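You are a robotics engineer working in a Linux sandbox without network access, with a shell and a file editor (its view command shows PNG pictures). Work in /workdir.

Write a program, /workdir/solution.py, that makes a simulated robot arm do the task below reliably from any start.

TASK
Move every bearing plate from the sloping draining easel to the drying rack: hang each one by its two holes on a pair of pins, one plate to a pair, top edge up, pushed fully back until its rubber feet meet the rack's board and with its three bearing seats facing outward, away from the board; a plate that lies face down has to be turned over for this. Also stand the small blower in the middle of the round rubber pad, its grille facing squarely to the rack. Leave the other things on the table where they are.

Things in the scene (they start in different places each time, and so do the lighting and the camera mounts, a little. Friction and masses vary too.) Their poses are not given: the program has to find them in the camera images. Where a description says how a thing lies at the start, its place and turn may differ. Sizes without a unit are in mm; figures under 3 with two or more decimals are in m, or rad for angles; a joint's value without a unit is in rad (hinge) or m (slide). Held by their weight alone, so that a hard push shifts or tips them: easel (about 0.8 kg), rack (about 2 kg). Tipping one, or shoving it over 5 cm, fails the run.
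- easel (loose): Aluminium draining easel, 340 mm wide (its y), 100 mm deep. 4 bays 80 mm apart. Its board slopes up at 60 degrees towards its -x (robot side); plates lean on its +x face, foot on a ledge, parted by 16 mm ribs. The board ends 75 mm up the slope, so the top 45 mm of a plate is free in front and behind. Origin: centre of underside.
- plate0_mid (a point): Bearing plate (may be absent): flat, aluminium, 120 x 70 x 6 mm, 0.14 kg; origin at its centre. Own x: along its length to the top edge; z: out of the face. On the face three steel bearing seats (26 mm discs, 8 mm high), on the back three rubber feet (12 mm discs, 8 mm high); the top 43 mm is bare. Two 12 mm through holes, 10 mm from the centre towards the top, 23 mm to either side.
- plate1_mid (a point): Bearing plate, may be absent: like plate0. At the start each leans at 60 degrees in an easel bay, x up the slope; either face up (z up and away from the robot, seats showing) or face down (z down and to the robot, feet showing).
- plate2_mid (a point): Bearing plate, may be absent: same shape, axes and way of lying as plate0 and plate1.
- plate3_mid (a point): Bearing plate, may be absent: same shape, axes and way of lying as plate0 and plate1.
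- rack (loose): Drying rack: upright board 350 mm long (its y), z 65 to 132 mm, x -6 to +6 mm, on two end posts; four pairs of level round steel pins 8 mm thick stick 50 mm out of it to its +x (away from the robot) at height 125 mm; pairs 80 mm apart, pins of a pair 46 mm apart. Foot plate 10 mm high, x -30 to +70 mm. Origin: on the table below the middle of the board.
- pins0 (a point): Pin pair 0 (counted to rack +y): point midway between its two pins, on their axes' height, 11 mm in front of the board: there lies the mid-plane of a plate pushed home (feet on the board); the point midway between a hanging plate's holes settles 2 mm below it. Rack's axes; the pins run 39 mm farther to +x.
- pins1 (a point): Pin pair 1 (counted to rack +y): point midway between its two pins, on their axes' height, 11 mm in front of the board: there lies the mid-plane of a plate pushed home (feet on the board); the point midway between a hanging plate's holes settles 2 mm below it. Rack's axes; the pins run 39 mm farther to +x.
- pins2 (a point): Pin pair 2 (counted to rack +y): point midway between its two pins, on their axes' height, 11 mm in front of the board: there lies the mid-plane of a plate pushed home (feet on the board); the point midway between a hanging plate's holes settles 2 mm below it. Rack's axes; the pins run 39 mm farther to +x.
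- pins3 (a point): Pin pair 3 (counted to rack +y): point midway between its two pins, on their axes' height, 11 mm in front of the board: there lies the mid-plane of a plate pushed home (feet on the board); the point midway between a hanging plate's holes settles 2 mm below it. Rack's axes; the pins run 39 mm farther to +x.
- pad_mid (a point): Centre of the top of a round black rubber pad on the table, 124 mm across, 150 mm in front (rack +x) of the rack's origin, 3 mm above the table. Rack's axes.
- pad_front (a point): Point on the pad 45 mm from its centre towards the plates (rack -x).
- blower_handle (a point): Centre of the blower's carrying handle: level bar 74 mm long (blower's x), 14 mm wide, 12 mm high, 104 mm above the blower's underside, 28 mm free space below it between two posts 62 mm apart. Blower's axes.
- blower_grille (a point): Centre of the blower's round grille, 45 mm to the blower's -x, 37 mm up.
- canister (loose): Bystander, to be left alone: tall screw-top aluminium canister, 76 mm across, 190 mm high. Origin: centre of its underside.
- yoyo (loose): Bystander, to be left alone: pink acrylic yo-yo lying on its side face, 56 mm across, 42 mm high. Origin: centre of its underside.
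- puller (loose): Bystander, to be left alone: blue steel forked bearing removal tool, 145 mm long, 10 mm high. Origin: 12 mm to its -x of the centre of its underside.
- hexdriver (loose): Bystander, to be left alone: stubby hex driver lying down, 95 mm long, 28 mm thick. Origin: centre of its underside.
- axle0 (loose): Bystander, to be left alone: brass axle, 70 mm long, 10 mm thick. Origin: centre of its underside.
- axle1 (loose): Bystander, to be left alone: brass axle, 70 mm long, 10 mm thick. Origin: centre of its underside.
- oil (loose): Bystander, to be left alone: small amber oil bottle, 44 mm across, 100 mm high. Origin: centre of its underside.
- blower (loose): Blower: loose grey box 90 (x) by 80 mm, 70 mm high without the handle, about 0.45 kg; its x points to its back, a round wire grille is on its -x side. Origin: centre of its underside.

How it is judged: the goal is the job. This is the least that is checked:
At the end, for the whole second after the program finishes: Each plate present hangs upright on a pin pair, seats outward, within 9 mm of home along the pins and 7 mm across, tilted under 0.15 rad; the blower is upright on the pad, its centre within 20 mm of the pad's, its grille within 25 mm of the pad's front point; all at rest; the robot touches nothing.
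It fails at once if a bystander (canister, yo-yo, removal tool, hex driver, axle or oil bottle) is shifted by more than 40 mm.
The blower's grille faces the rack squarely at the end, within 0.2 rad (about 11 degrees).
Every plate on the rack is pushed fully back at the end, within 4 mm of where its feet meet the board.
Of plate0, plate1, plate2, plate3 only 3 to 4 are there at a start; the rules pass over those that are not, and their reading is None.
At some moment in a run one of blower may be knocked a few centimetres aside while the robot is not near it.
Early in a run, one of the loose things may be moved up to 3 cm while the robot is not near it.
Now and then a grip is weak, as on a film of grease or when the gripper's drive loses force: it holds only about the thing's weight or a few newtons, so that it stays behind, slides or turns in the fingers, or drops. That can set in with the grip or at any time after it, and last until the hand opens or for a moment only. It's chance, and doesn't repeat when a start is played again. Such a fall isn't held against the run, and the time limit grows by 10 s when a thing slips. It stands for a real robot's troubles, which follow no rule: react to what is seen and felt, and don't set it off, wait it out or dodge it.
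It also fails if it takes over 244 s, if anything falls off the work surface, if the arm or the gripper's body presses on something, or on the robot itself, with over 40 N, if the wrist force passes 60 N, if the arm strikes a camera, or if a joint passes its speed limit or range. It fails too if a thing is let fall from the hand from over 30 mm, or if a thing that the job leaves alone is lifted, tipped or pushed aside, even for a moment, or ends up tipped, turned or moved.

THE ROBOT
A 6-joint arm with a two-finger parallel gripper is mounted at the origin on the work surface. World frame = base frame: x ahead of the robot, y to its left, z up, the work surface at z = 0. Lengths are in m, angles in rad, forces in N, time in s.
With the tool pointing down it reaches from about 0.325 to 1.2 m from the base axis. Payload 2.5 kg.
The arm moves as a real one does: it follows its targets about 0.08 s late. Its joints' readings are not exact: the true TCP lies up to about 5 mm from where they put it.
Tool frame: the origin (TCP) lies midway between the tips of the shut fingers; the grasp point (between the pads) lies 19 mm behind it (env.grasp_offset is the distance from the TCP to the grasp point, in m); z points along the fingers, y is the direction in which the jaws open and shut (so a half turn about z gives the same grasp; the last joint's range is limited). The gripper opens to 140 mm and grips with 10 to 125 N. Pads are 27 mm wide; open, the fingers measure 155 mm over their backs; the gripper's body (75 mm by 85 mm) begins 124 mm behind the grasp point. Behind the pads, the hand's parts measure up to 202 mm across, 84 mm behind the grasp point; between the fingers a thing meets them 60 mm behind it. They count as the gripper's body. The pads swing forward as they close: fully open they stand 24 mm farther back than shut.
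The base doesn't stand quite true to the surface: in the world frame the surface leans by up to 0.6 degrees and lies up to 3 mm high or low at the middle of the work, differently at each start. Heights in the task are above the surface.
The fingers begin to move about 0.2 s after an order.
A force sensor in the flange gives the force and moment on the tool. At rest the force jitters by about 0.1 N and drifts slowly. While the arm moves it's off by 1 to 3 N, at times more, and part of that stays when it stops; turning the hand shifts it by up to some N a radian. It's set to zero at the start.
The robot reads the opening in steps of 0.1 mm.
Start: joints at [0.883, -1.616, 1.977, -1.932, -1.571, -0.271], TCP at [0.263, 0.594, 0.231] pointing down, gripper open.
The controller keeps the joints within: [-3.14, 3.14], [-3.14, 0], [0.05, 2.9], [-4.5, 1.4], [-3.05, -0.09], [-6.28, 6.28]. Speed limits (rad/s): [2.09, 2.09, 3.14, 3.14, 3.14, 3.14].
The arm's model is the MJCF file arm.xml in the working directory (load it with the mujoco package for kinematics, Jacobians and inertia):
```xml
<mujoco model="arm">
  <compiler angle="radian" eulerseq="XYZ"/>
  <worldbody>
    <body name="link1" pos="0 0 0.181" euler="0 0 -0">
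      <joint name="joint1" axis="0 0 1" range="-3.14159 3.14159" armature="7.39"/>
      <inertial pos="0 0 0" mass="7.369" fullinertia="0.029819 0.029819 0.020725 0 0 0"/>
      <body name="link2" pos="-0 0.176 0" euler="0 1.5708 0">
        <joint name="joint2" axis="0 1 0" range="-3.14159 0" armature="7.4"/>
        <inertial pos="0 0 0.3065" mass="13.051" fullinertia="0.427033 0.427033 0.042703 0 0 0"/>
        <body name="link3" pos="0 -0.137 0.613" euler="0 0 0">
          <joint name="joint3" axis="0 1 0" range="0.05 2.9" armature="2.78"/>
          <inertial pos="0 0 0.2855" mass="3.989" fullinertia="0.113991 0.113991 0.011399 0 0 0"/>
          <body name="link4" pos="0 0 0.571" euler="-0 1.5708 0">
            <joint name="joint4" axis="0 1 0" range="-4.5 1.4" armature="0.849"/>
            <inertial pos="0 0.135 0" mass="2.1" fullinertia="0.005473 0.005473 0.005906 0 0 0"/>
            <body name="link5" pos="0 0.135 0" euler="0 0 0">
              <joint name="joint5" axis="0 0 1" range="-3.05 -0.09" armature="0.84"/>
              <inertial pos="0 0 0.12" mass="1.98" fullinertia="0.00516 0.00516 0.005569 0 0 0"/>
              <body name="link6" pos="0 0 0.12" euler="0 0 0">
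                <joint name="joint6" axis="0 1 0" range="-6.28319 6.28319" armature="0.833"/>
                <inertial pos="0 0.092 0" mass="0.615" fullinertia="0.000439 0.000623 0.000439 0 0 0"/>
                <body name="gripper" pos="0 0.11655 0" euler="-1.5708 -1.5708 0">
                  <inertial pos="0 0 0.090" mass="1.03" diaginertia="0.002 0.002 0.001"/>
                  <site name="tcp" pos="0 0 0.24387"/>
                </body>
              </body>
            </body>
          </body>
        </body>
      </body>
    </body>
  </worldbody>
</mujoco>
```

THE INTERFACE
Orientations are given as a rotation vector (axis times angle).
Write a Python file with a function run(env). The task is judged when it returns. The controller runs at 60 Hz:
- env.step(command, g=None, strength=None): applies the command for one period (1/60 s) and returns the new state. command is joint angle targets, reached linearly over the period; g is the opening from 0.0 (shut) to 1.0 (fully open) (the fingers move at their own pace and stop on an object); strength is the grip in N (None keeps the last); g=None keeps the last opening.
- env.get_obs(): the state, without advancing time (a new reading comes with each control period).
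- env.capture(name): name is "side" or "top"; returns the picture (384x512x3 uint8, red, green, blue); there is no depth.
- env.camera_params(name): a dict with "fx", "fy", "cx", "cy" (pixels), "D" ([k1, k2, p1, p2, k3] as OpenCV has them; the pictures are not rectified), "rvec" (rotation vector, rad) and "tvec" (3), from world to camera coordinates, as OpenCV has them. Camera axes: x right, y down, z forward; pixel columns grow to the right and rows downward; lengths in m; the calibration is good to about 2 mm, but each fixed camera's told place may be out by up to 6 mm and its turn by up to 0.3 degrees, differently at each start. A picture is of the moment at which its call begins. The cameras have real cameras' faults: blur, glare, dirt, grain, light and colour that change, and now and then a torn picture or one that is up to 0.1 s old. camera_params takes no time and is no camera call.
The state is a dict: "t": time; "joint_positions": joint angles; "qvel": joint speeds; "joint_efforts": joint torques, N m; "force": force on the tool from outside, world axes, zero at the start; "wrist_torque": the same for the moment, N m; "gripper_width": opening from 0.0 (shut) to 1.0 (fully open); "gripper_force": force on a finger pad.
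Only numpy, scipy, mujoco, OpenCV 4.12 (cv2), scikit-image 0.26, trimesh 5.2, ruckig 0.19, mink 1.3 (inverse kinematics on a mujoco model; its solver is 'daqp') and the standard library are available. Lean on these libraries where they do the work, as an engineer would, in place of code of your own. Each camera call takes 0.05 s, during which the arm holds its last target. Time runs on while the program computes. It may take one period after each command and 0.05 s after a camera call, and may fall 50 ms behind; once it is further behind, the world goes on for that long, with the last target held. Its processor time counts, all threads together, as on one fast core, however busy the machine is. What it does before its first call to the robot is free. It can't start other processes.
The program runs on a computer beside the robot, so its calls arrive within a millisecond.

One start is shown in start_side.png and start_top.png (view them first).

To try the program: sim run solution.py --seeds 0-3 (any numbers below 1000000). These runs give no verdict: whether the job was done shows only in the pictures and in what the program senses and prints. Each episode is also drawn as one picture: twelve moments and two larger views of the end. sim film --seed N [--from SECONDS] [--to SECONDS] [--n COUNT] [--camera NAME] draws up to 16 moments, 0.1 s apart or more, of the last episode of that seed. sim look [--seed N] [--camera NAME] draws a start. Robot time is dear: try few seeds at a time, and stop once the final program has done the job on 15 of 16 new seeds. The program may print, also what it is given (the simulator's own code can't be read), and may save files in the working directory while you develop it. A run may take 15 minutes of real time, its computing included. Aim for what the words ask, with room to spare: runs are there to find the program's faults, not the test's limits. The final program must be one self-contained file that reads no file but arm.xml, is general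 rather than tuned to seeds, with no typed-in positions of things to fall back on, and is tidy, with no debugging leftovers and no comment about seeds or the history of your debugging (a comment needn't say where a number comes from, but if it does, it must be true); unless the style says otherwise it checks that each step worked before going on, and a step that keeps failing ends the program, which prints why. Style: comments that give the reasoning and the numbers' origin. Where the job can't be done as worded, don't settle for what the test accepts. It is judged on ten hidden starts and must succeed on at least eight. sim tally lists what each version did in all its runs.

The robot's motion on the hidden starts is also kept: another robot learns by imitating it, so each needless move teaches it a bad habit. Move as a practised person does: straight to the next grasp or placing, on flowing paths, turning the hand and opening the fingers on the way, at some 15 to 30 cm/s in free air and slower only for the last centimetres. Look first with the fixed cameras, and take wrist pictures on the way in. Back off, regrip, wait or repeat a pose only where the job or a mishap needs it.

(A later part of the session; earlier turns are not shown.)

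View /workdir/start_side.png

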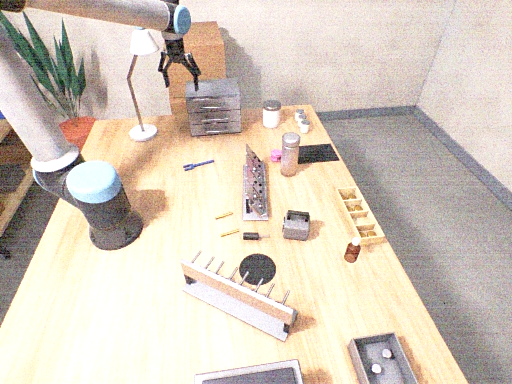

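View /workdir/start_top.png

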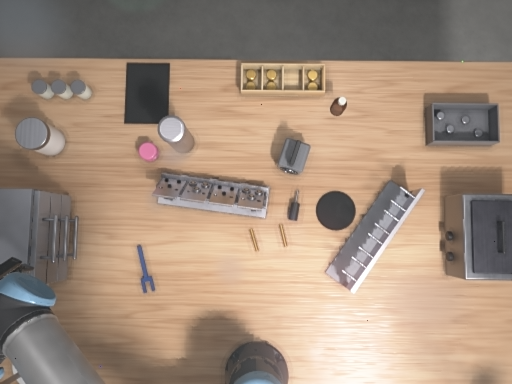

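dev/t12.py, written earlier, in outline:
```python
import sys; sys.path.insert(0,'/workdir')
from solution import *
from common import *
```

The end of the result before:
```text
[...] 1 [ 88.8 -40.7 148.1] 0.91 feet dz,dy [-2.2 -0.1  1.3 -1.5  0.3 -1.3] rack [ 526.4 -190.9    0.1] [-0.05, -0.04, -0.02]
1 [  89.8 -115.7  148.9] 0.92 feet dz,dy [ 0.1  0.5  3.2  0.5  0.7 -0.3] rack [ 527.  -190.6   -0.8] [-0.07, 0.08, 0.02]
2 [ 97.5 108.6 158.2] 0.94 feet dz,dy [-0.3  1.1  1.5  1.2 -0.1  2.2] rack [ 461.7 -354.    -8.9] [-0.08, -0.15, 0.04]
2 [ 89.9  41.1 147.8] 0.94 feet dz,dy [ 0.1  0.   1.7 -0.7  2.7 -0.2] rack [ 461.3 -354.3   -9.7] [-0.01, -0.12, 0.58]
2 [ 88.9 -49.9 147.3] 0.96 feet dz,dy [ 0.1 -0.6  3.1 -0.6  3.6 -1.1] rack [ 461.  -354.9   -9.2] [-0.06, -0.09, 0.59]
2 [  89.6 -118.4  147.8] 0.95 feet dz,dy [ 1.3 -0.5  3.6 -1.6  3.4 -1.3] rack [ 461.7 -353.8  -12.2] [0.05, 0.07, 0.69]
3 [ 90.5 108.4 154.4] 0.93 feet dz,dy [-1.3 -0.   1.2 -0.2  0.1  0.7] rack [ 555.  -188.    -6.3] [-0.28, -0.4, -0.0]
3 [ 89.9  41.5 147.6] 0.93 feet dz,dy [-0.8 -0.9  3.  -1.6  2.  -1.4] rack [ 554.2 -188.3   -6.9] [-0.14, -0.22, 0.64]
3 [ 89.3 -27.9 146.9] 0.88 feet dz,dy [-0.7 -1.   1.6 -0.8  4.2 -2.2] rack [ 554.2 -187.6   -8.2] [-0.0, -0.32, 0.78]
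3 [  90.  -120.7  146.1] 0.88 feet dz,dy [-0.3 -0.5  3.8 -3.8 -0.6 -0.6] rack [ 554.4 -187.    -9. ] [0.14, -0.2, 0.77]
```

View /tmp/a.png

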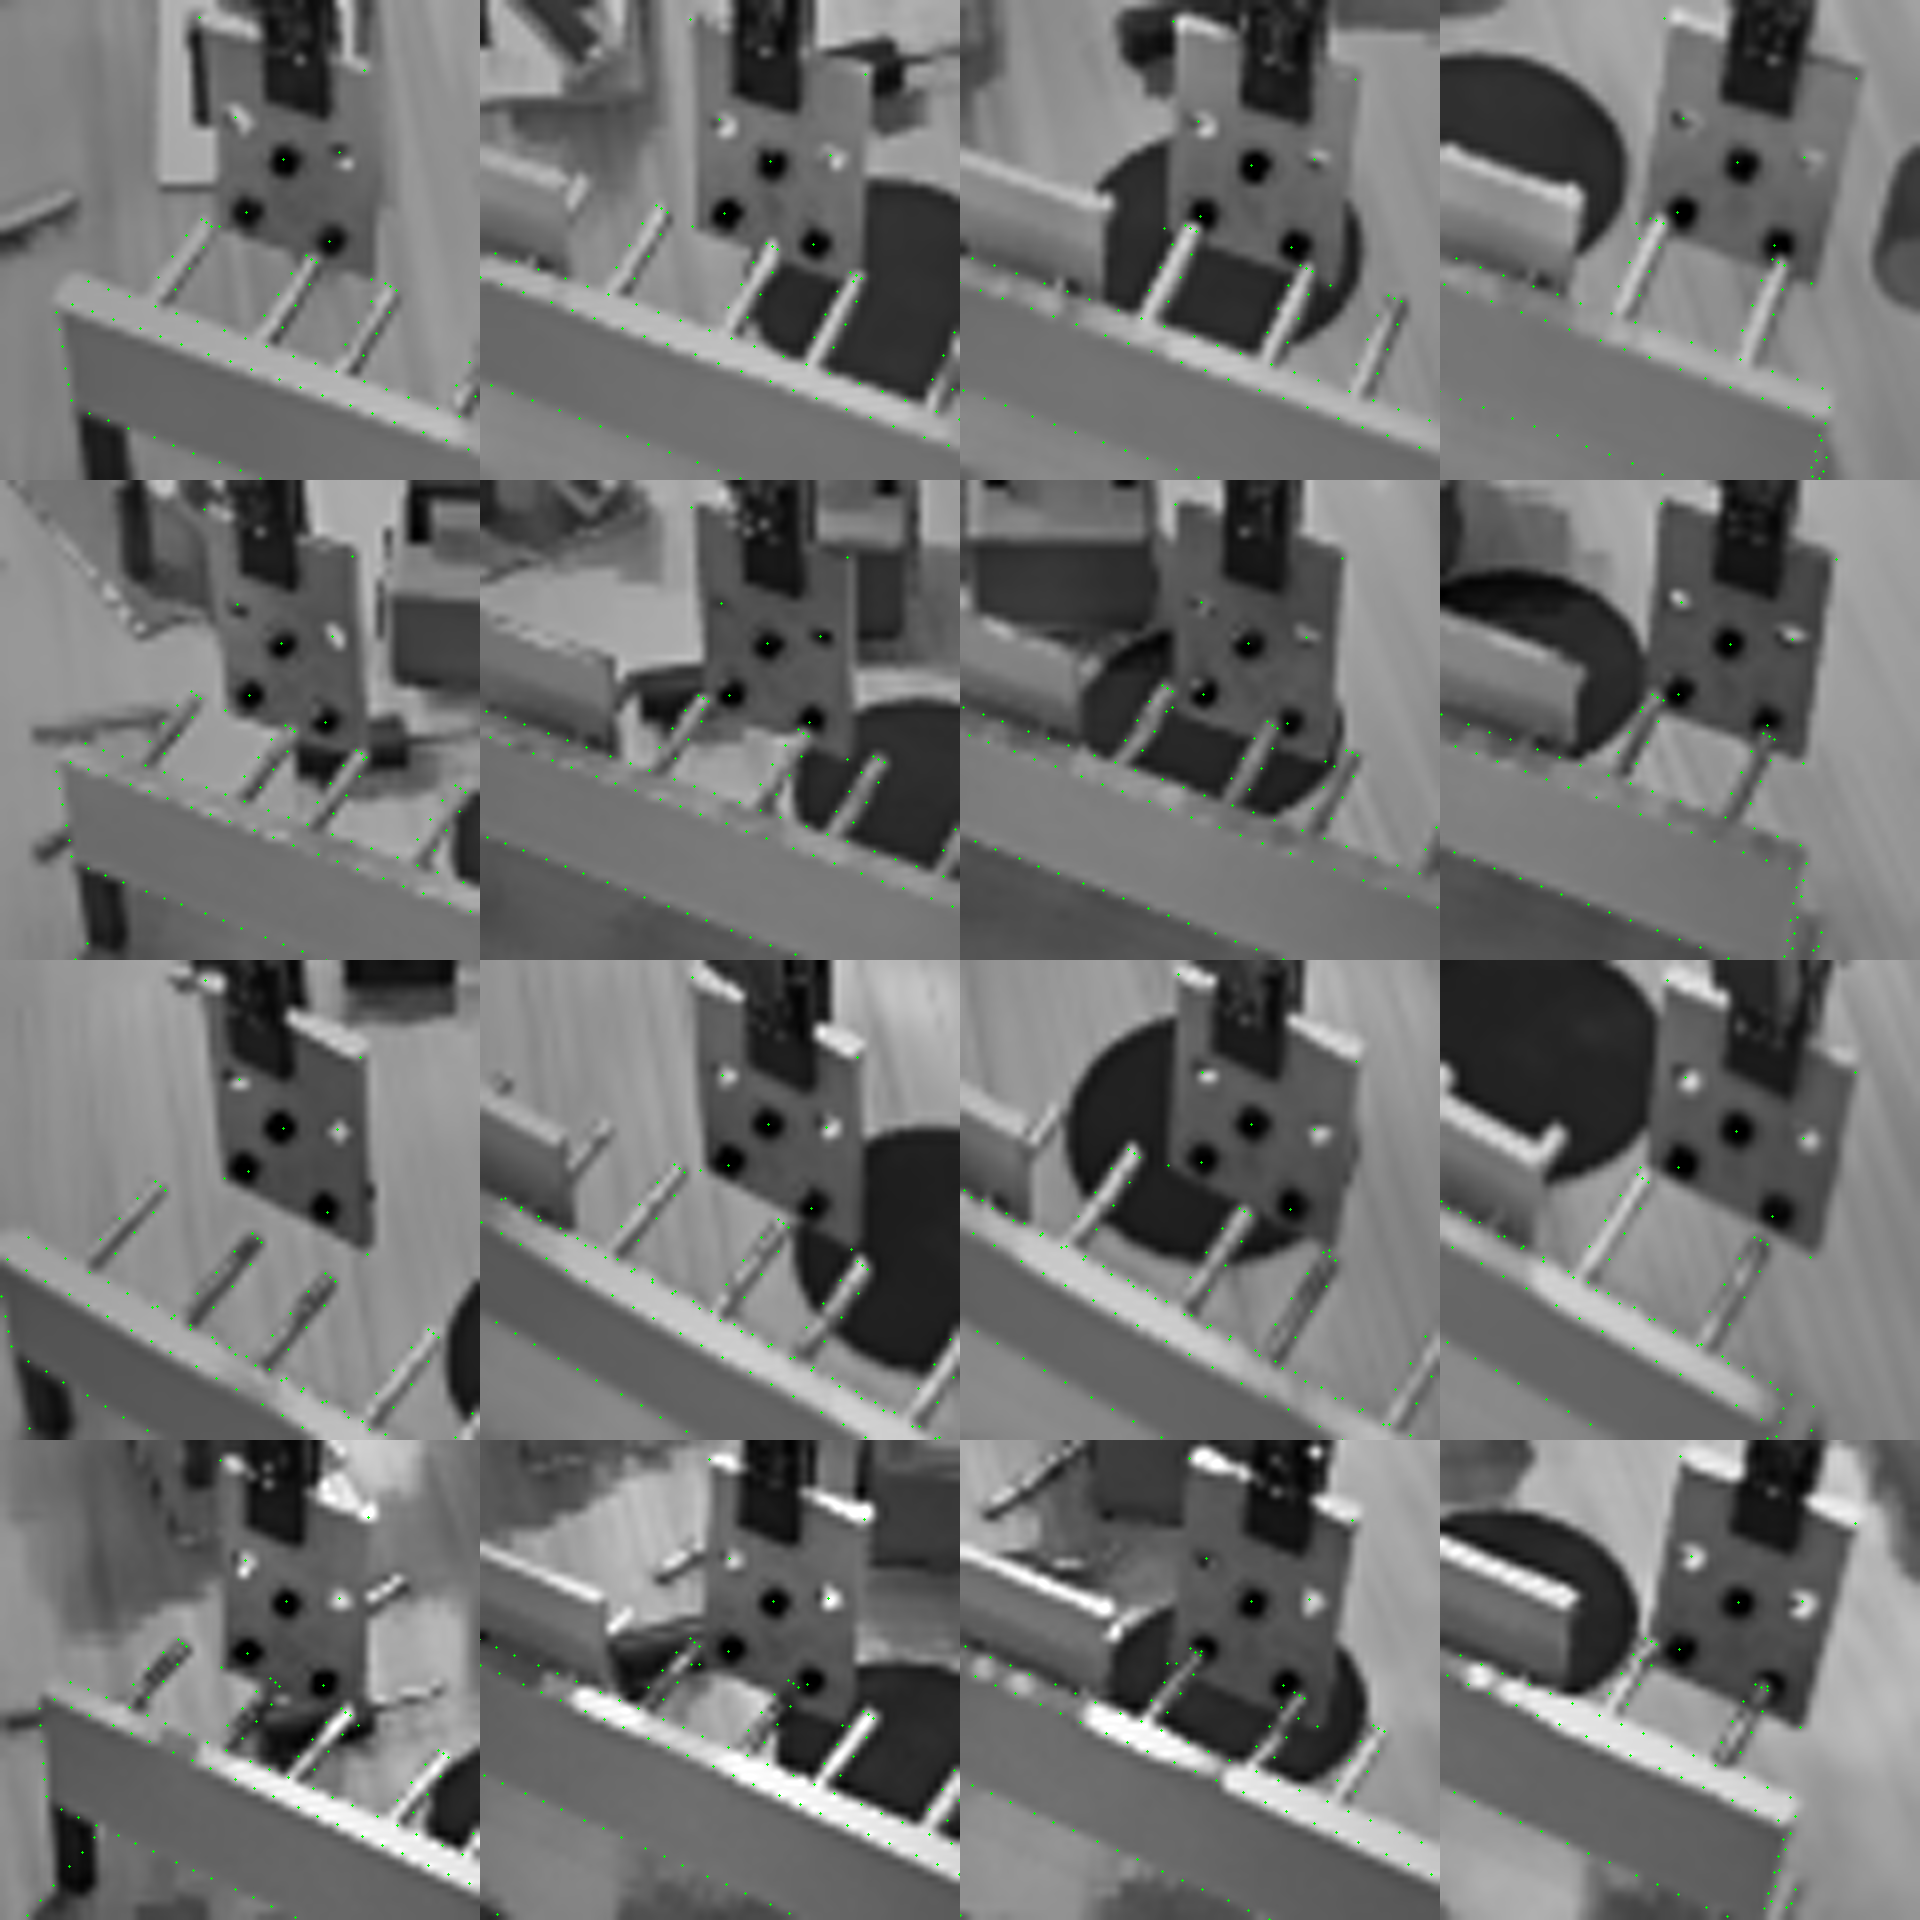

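```bash
cd /workdir/dev; cat > t13.py <<'E'
from t12 import *
C=list(cases(range(4)))
for name,spread in [('planar',(0.02,0.02,0,0,0,.1)),('z',(0.02,0.02,0.005,0,0,.1)),('6',(0.02,0.02,0.005,.004,.004,.1)),('6w',(0.02,0.02,0.008,.008,.008,.1))]:
  print(name);first={};o=[]
  for s,V,ev,h in C:
    if s not in first:
        L=pickle.load(open(f'../data/r_{s}.pkl','rb'));V0=View(V.cam,[p[2] for p in L['pics'][3:6]],np.zeros((0,4)))
        first[s]=refine(rack_shape(ROW),V0,ev['rack']['side'],spread)
    P=first[s]@hanging(*h); _,sp,m=match_feet(V,P,plane_grid((-4,4),(-4,4),1))
    uv=V.cam.project(apply(P,FEET)); J=np.array([V.cam.project(apply(P,FEET+d))[0]-uv[0] for d in np.eye(3)[:2]*MM]).T
    o.append((np.linalg.solve(J,(sp-uv).T).T*(1,-1)))
  o=np.array(o);print(' z0',o[:,0,0],'\n y0',o[:,0,1],'\n zm',o[:,:,0].mean(1),'\n ym',o[:,:,1].mean(1))
rows=[]
for s in(1,2,3):
    L=pickle.load(open(f'../data/r_{s}.pkl','rb'));l=[x for x in L['steps'] if x[0] in('grasp','release','move_blower','carry_plate')];t=np.arange(len(l))
    rows.append(plot(t,[('F tool',[x[1]['force']@x[2][:3,:3] for x in l]),('grip',[(x[1]['gripper_force'],min(60,x[1]['gripper_width']*140)) for x in l])],[x[0] for x in l],H=250))
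    g=[x for x in L['steps']]
    for i in range(1,len(g)):
        if g[i][0]=='grasp' and g[i-1][0]!='grasp': a=g[i]
        if g[i][0]!='grasp' and g[i-1][0]=='grasp': print(s,'give',((g[i-1][2]-a[2])[:3,3]*1e3),round(g[i-1][1]['t']-a[1]['t'],2))
cv2.imwrite('/tmp/a.png',np.vstack(rows))
E
python t13.py
```

View /tmp/a.png

```text
planar
 z0 [-0.3 -2.1 -0.9 -3.4 -2.1 -2.9 -2.8 -0.5 -3.1 -4.6 -2.8 -1.7 -2.6 -3.7 -3.7 -2.6] 
 y0 [-1.  -0.8 -1.  -0.9 -0.2  1.   0.6  0.7 -0.2  0.5  0.  -0.1 -1.3 -0.2  0.5  1.3] 
 zm [ 0.4 -0.6  0.5 -1.4 -1.  -0.4 -0.9  0.8 -2.  -2.6 -0.5  0.2 -1.1 -1.3 -0.9 -1. ] 
 ym [-0.9 -0.7 -1.  -1.  -0.3  0.3 -0.1  0.4  0.1 -0.  -0.1 -0.7 -1.4 -0.7 -0.   0.1]
z
 z0 [-0.4 -1.8 -0.9 -3.4 -1.8 -2.5 -2.5 -0.2 -1.6 -3.3 -1.8 -0.2 -1.2 -2.7 -2.6 -1.6] 
 y0 [-0.8 -0.8 -1.  -0.9  0.1  1.   0.7  0.5  0.6  0.9 -0.  -0.6 -0.5  0.2  0.3  0.4] 
 zm [ 0.3 -0.5  0.5 -1.4 -0.6 -0.  -0.6  1.  -0.9 -1.7  0.4  1.3  0.  -0.3 -0.  -0.2] 
 ym [-0.9 -0.7 -1.  -1.  -0.1  0.3 -0.1  0.2  0.9  0.5 -0.2 -1.2 -0.6 -0.4 -0.2 -0.8]
6
 z0 [-0.6 -2.3 -1.3 -3.5 -1.9 -2.5 -2.5 -0.2 -1.4 -3.3 -1.8 -0.4 -1.3 -2.8 -2.8 -2.1] 
 y0 [-1.  -0.9 -0.9 -0.7  0.1  1.   0.7  0.5  0.4  0.9 -0.  -0.7 -0.5  0.3  0.4  0.5] 
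 zm [-0.  -1.   0.2 -1.7 -0.8 -0.  -0.7  1.  -0.8 -1.7  0.2  1.  -0.  -0.5 -0.2 -0.6] 
 ym [-1.  -0.7 -1.  -0.7 -0.   0.3 -0.1  0.2  0.8  0.5 -0.2 -1.2 -0.3 -0.   0.1 -0.5]
6w
 z0 [-0.8 -2.3 -1.4 -3.8 -1.9 -2.5 -2.5 -0.4 -0.9 -2.9 -1.8 -0.2 -1.3 -2.9 -3.1 -2.2] 
 y0 [-1.2 -0.9 -0.9 -0.6  0.1  1.   0.7  0.6  0.6  0.9 -0.  -0.9 -0.5  0.4  0.4  0.5] 
 zm [-0.3 -1.1 -0.  -2.1 -0.8 -0.3 -0.8  0.8 -0.4 -1.5  0.3  1.1 -0.3 -0.7 -0.6 -0.9] 
 ym [-1.  -0.7 -0.9 -0.5 -0.   0.4 -0.1  0.3  1.1  0.7 -0.1 -1.3 -0.2  0.1  0.2 -0.4]
1 give [0. 0. 0.] 0.6
1 give [-0.1 -0.  -0. ] 0.63
1 give [-0.1 -0.  -0.1] 0.63
1 give [-0.2 -0.1 -0.1] 0.65
1 give [-0.1 -0.3  0. ] 0.55
2 give [-0.2 -0.  -0.1] 0.63
2 give [-0.2 -0.  -0.1] 0.62
2 give [-0.1 -0.  -0.1] 0.62
2 give [-0.1 -0.  -0.1] 0.62
2 give [-0.2  0.3  0. ] 0.55
3 give [-0.1 -0.  -0.1] 0.63
3 give [-0.1 -0.  -0. ] 0.62
3 give [-0.1 -0.  -0.1] 0.62
3 give [-0.1 -0.  -0.1] 0.62
3 give [0.  0.1 0. ] 0.53
```

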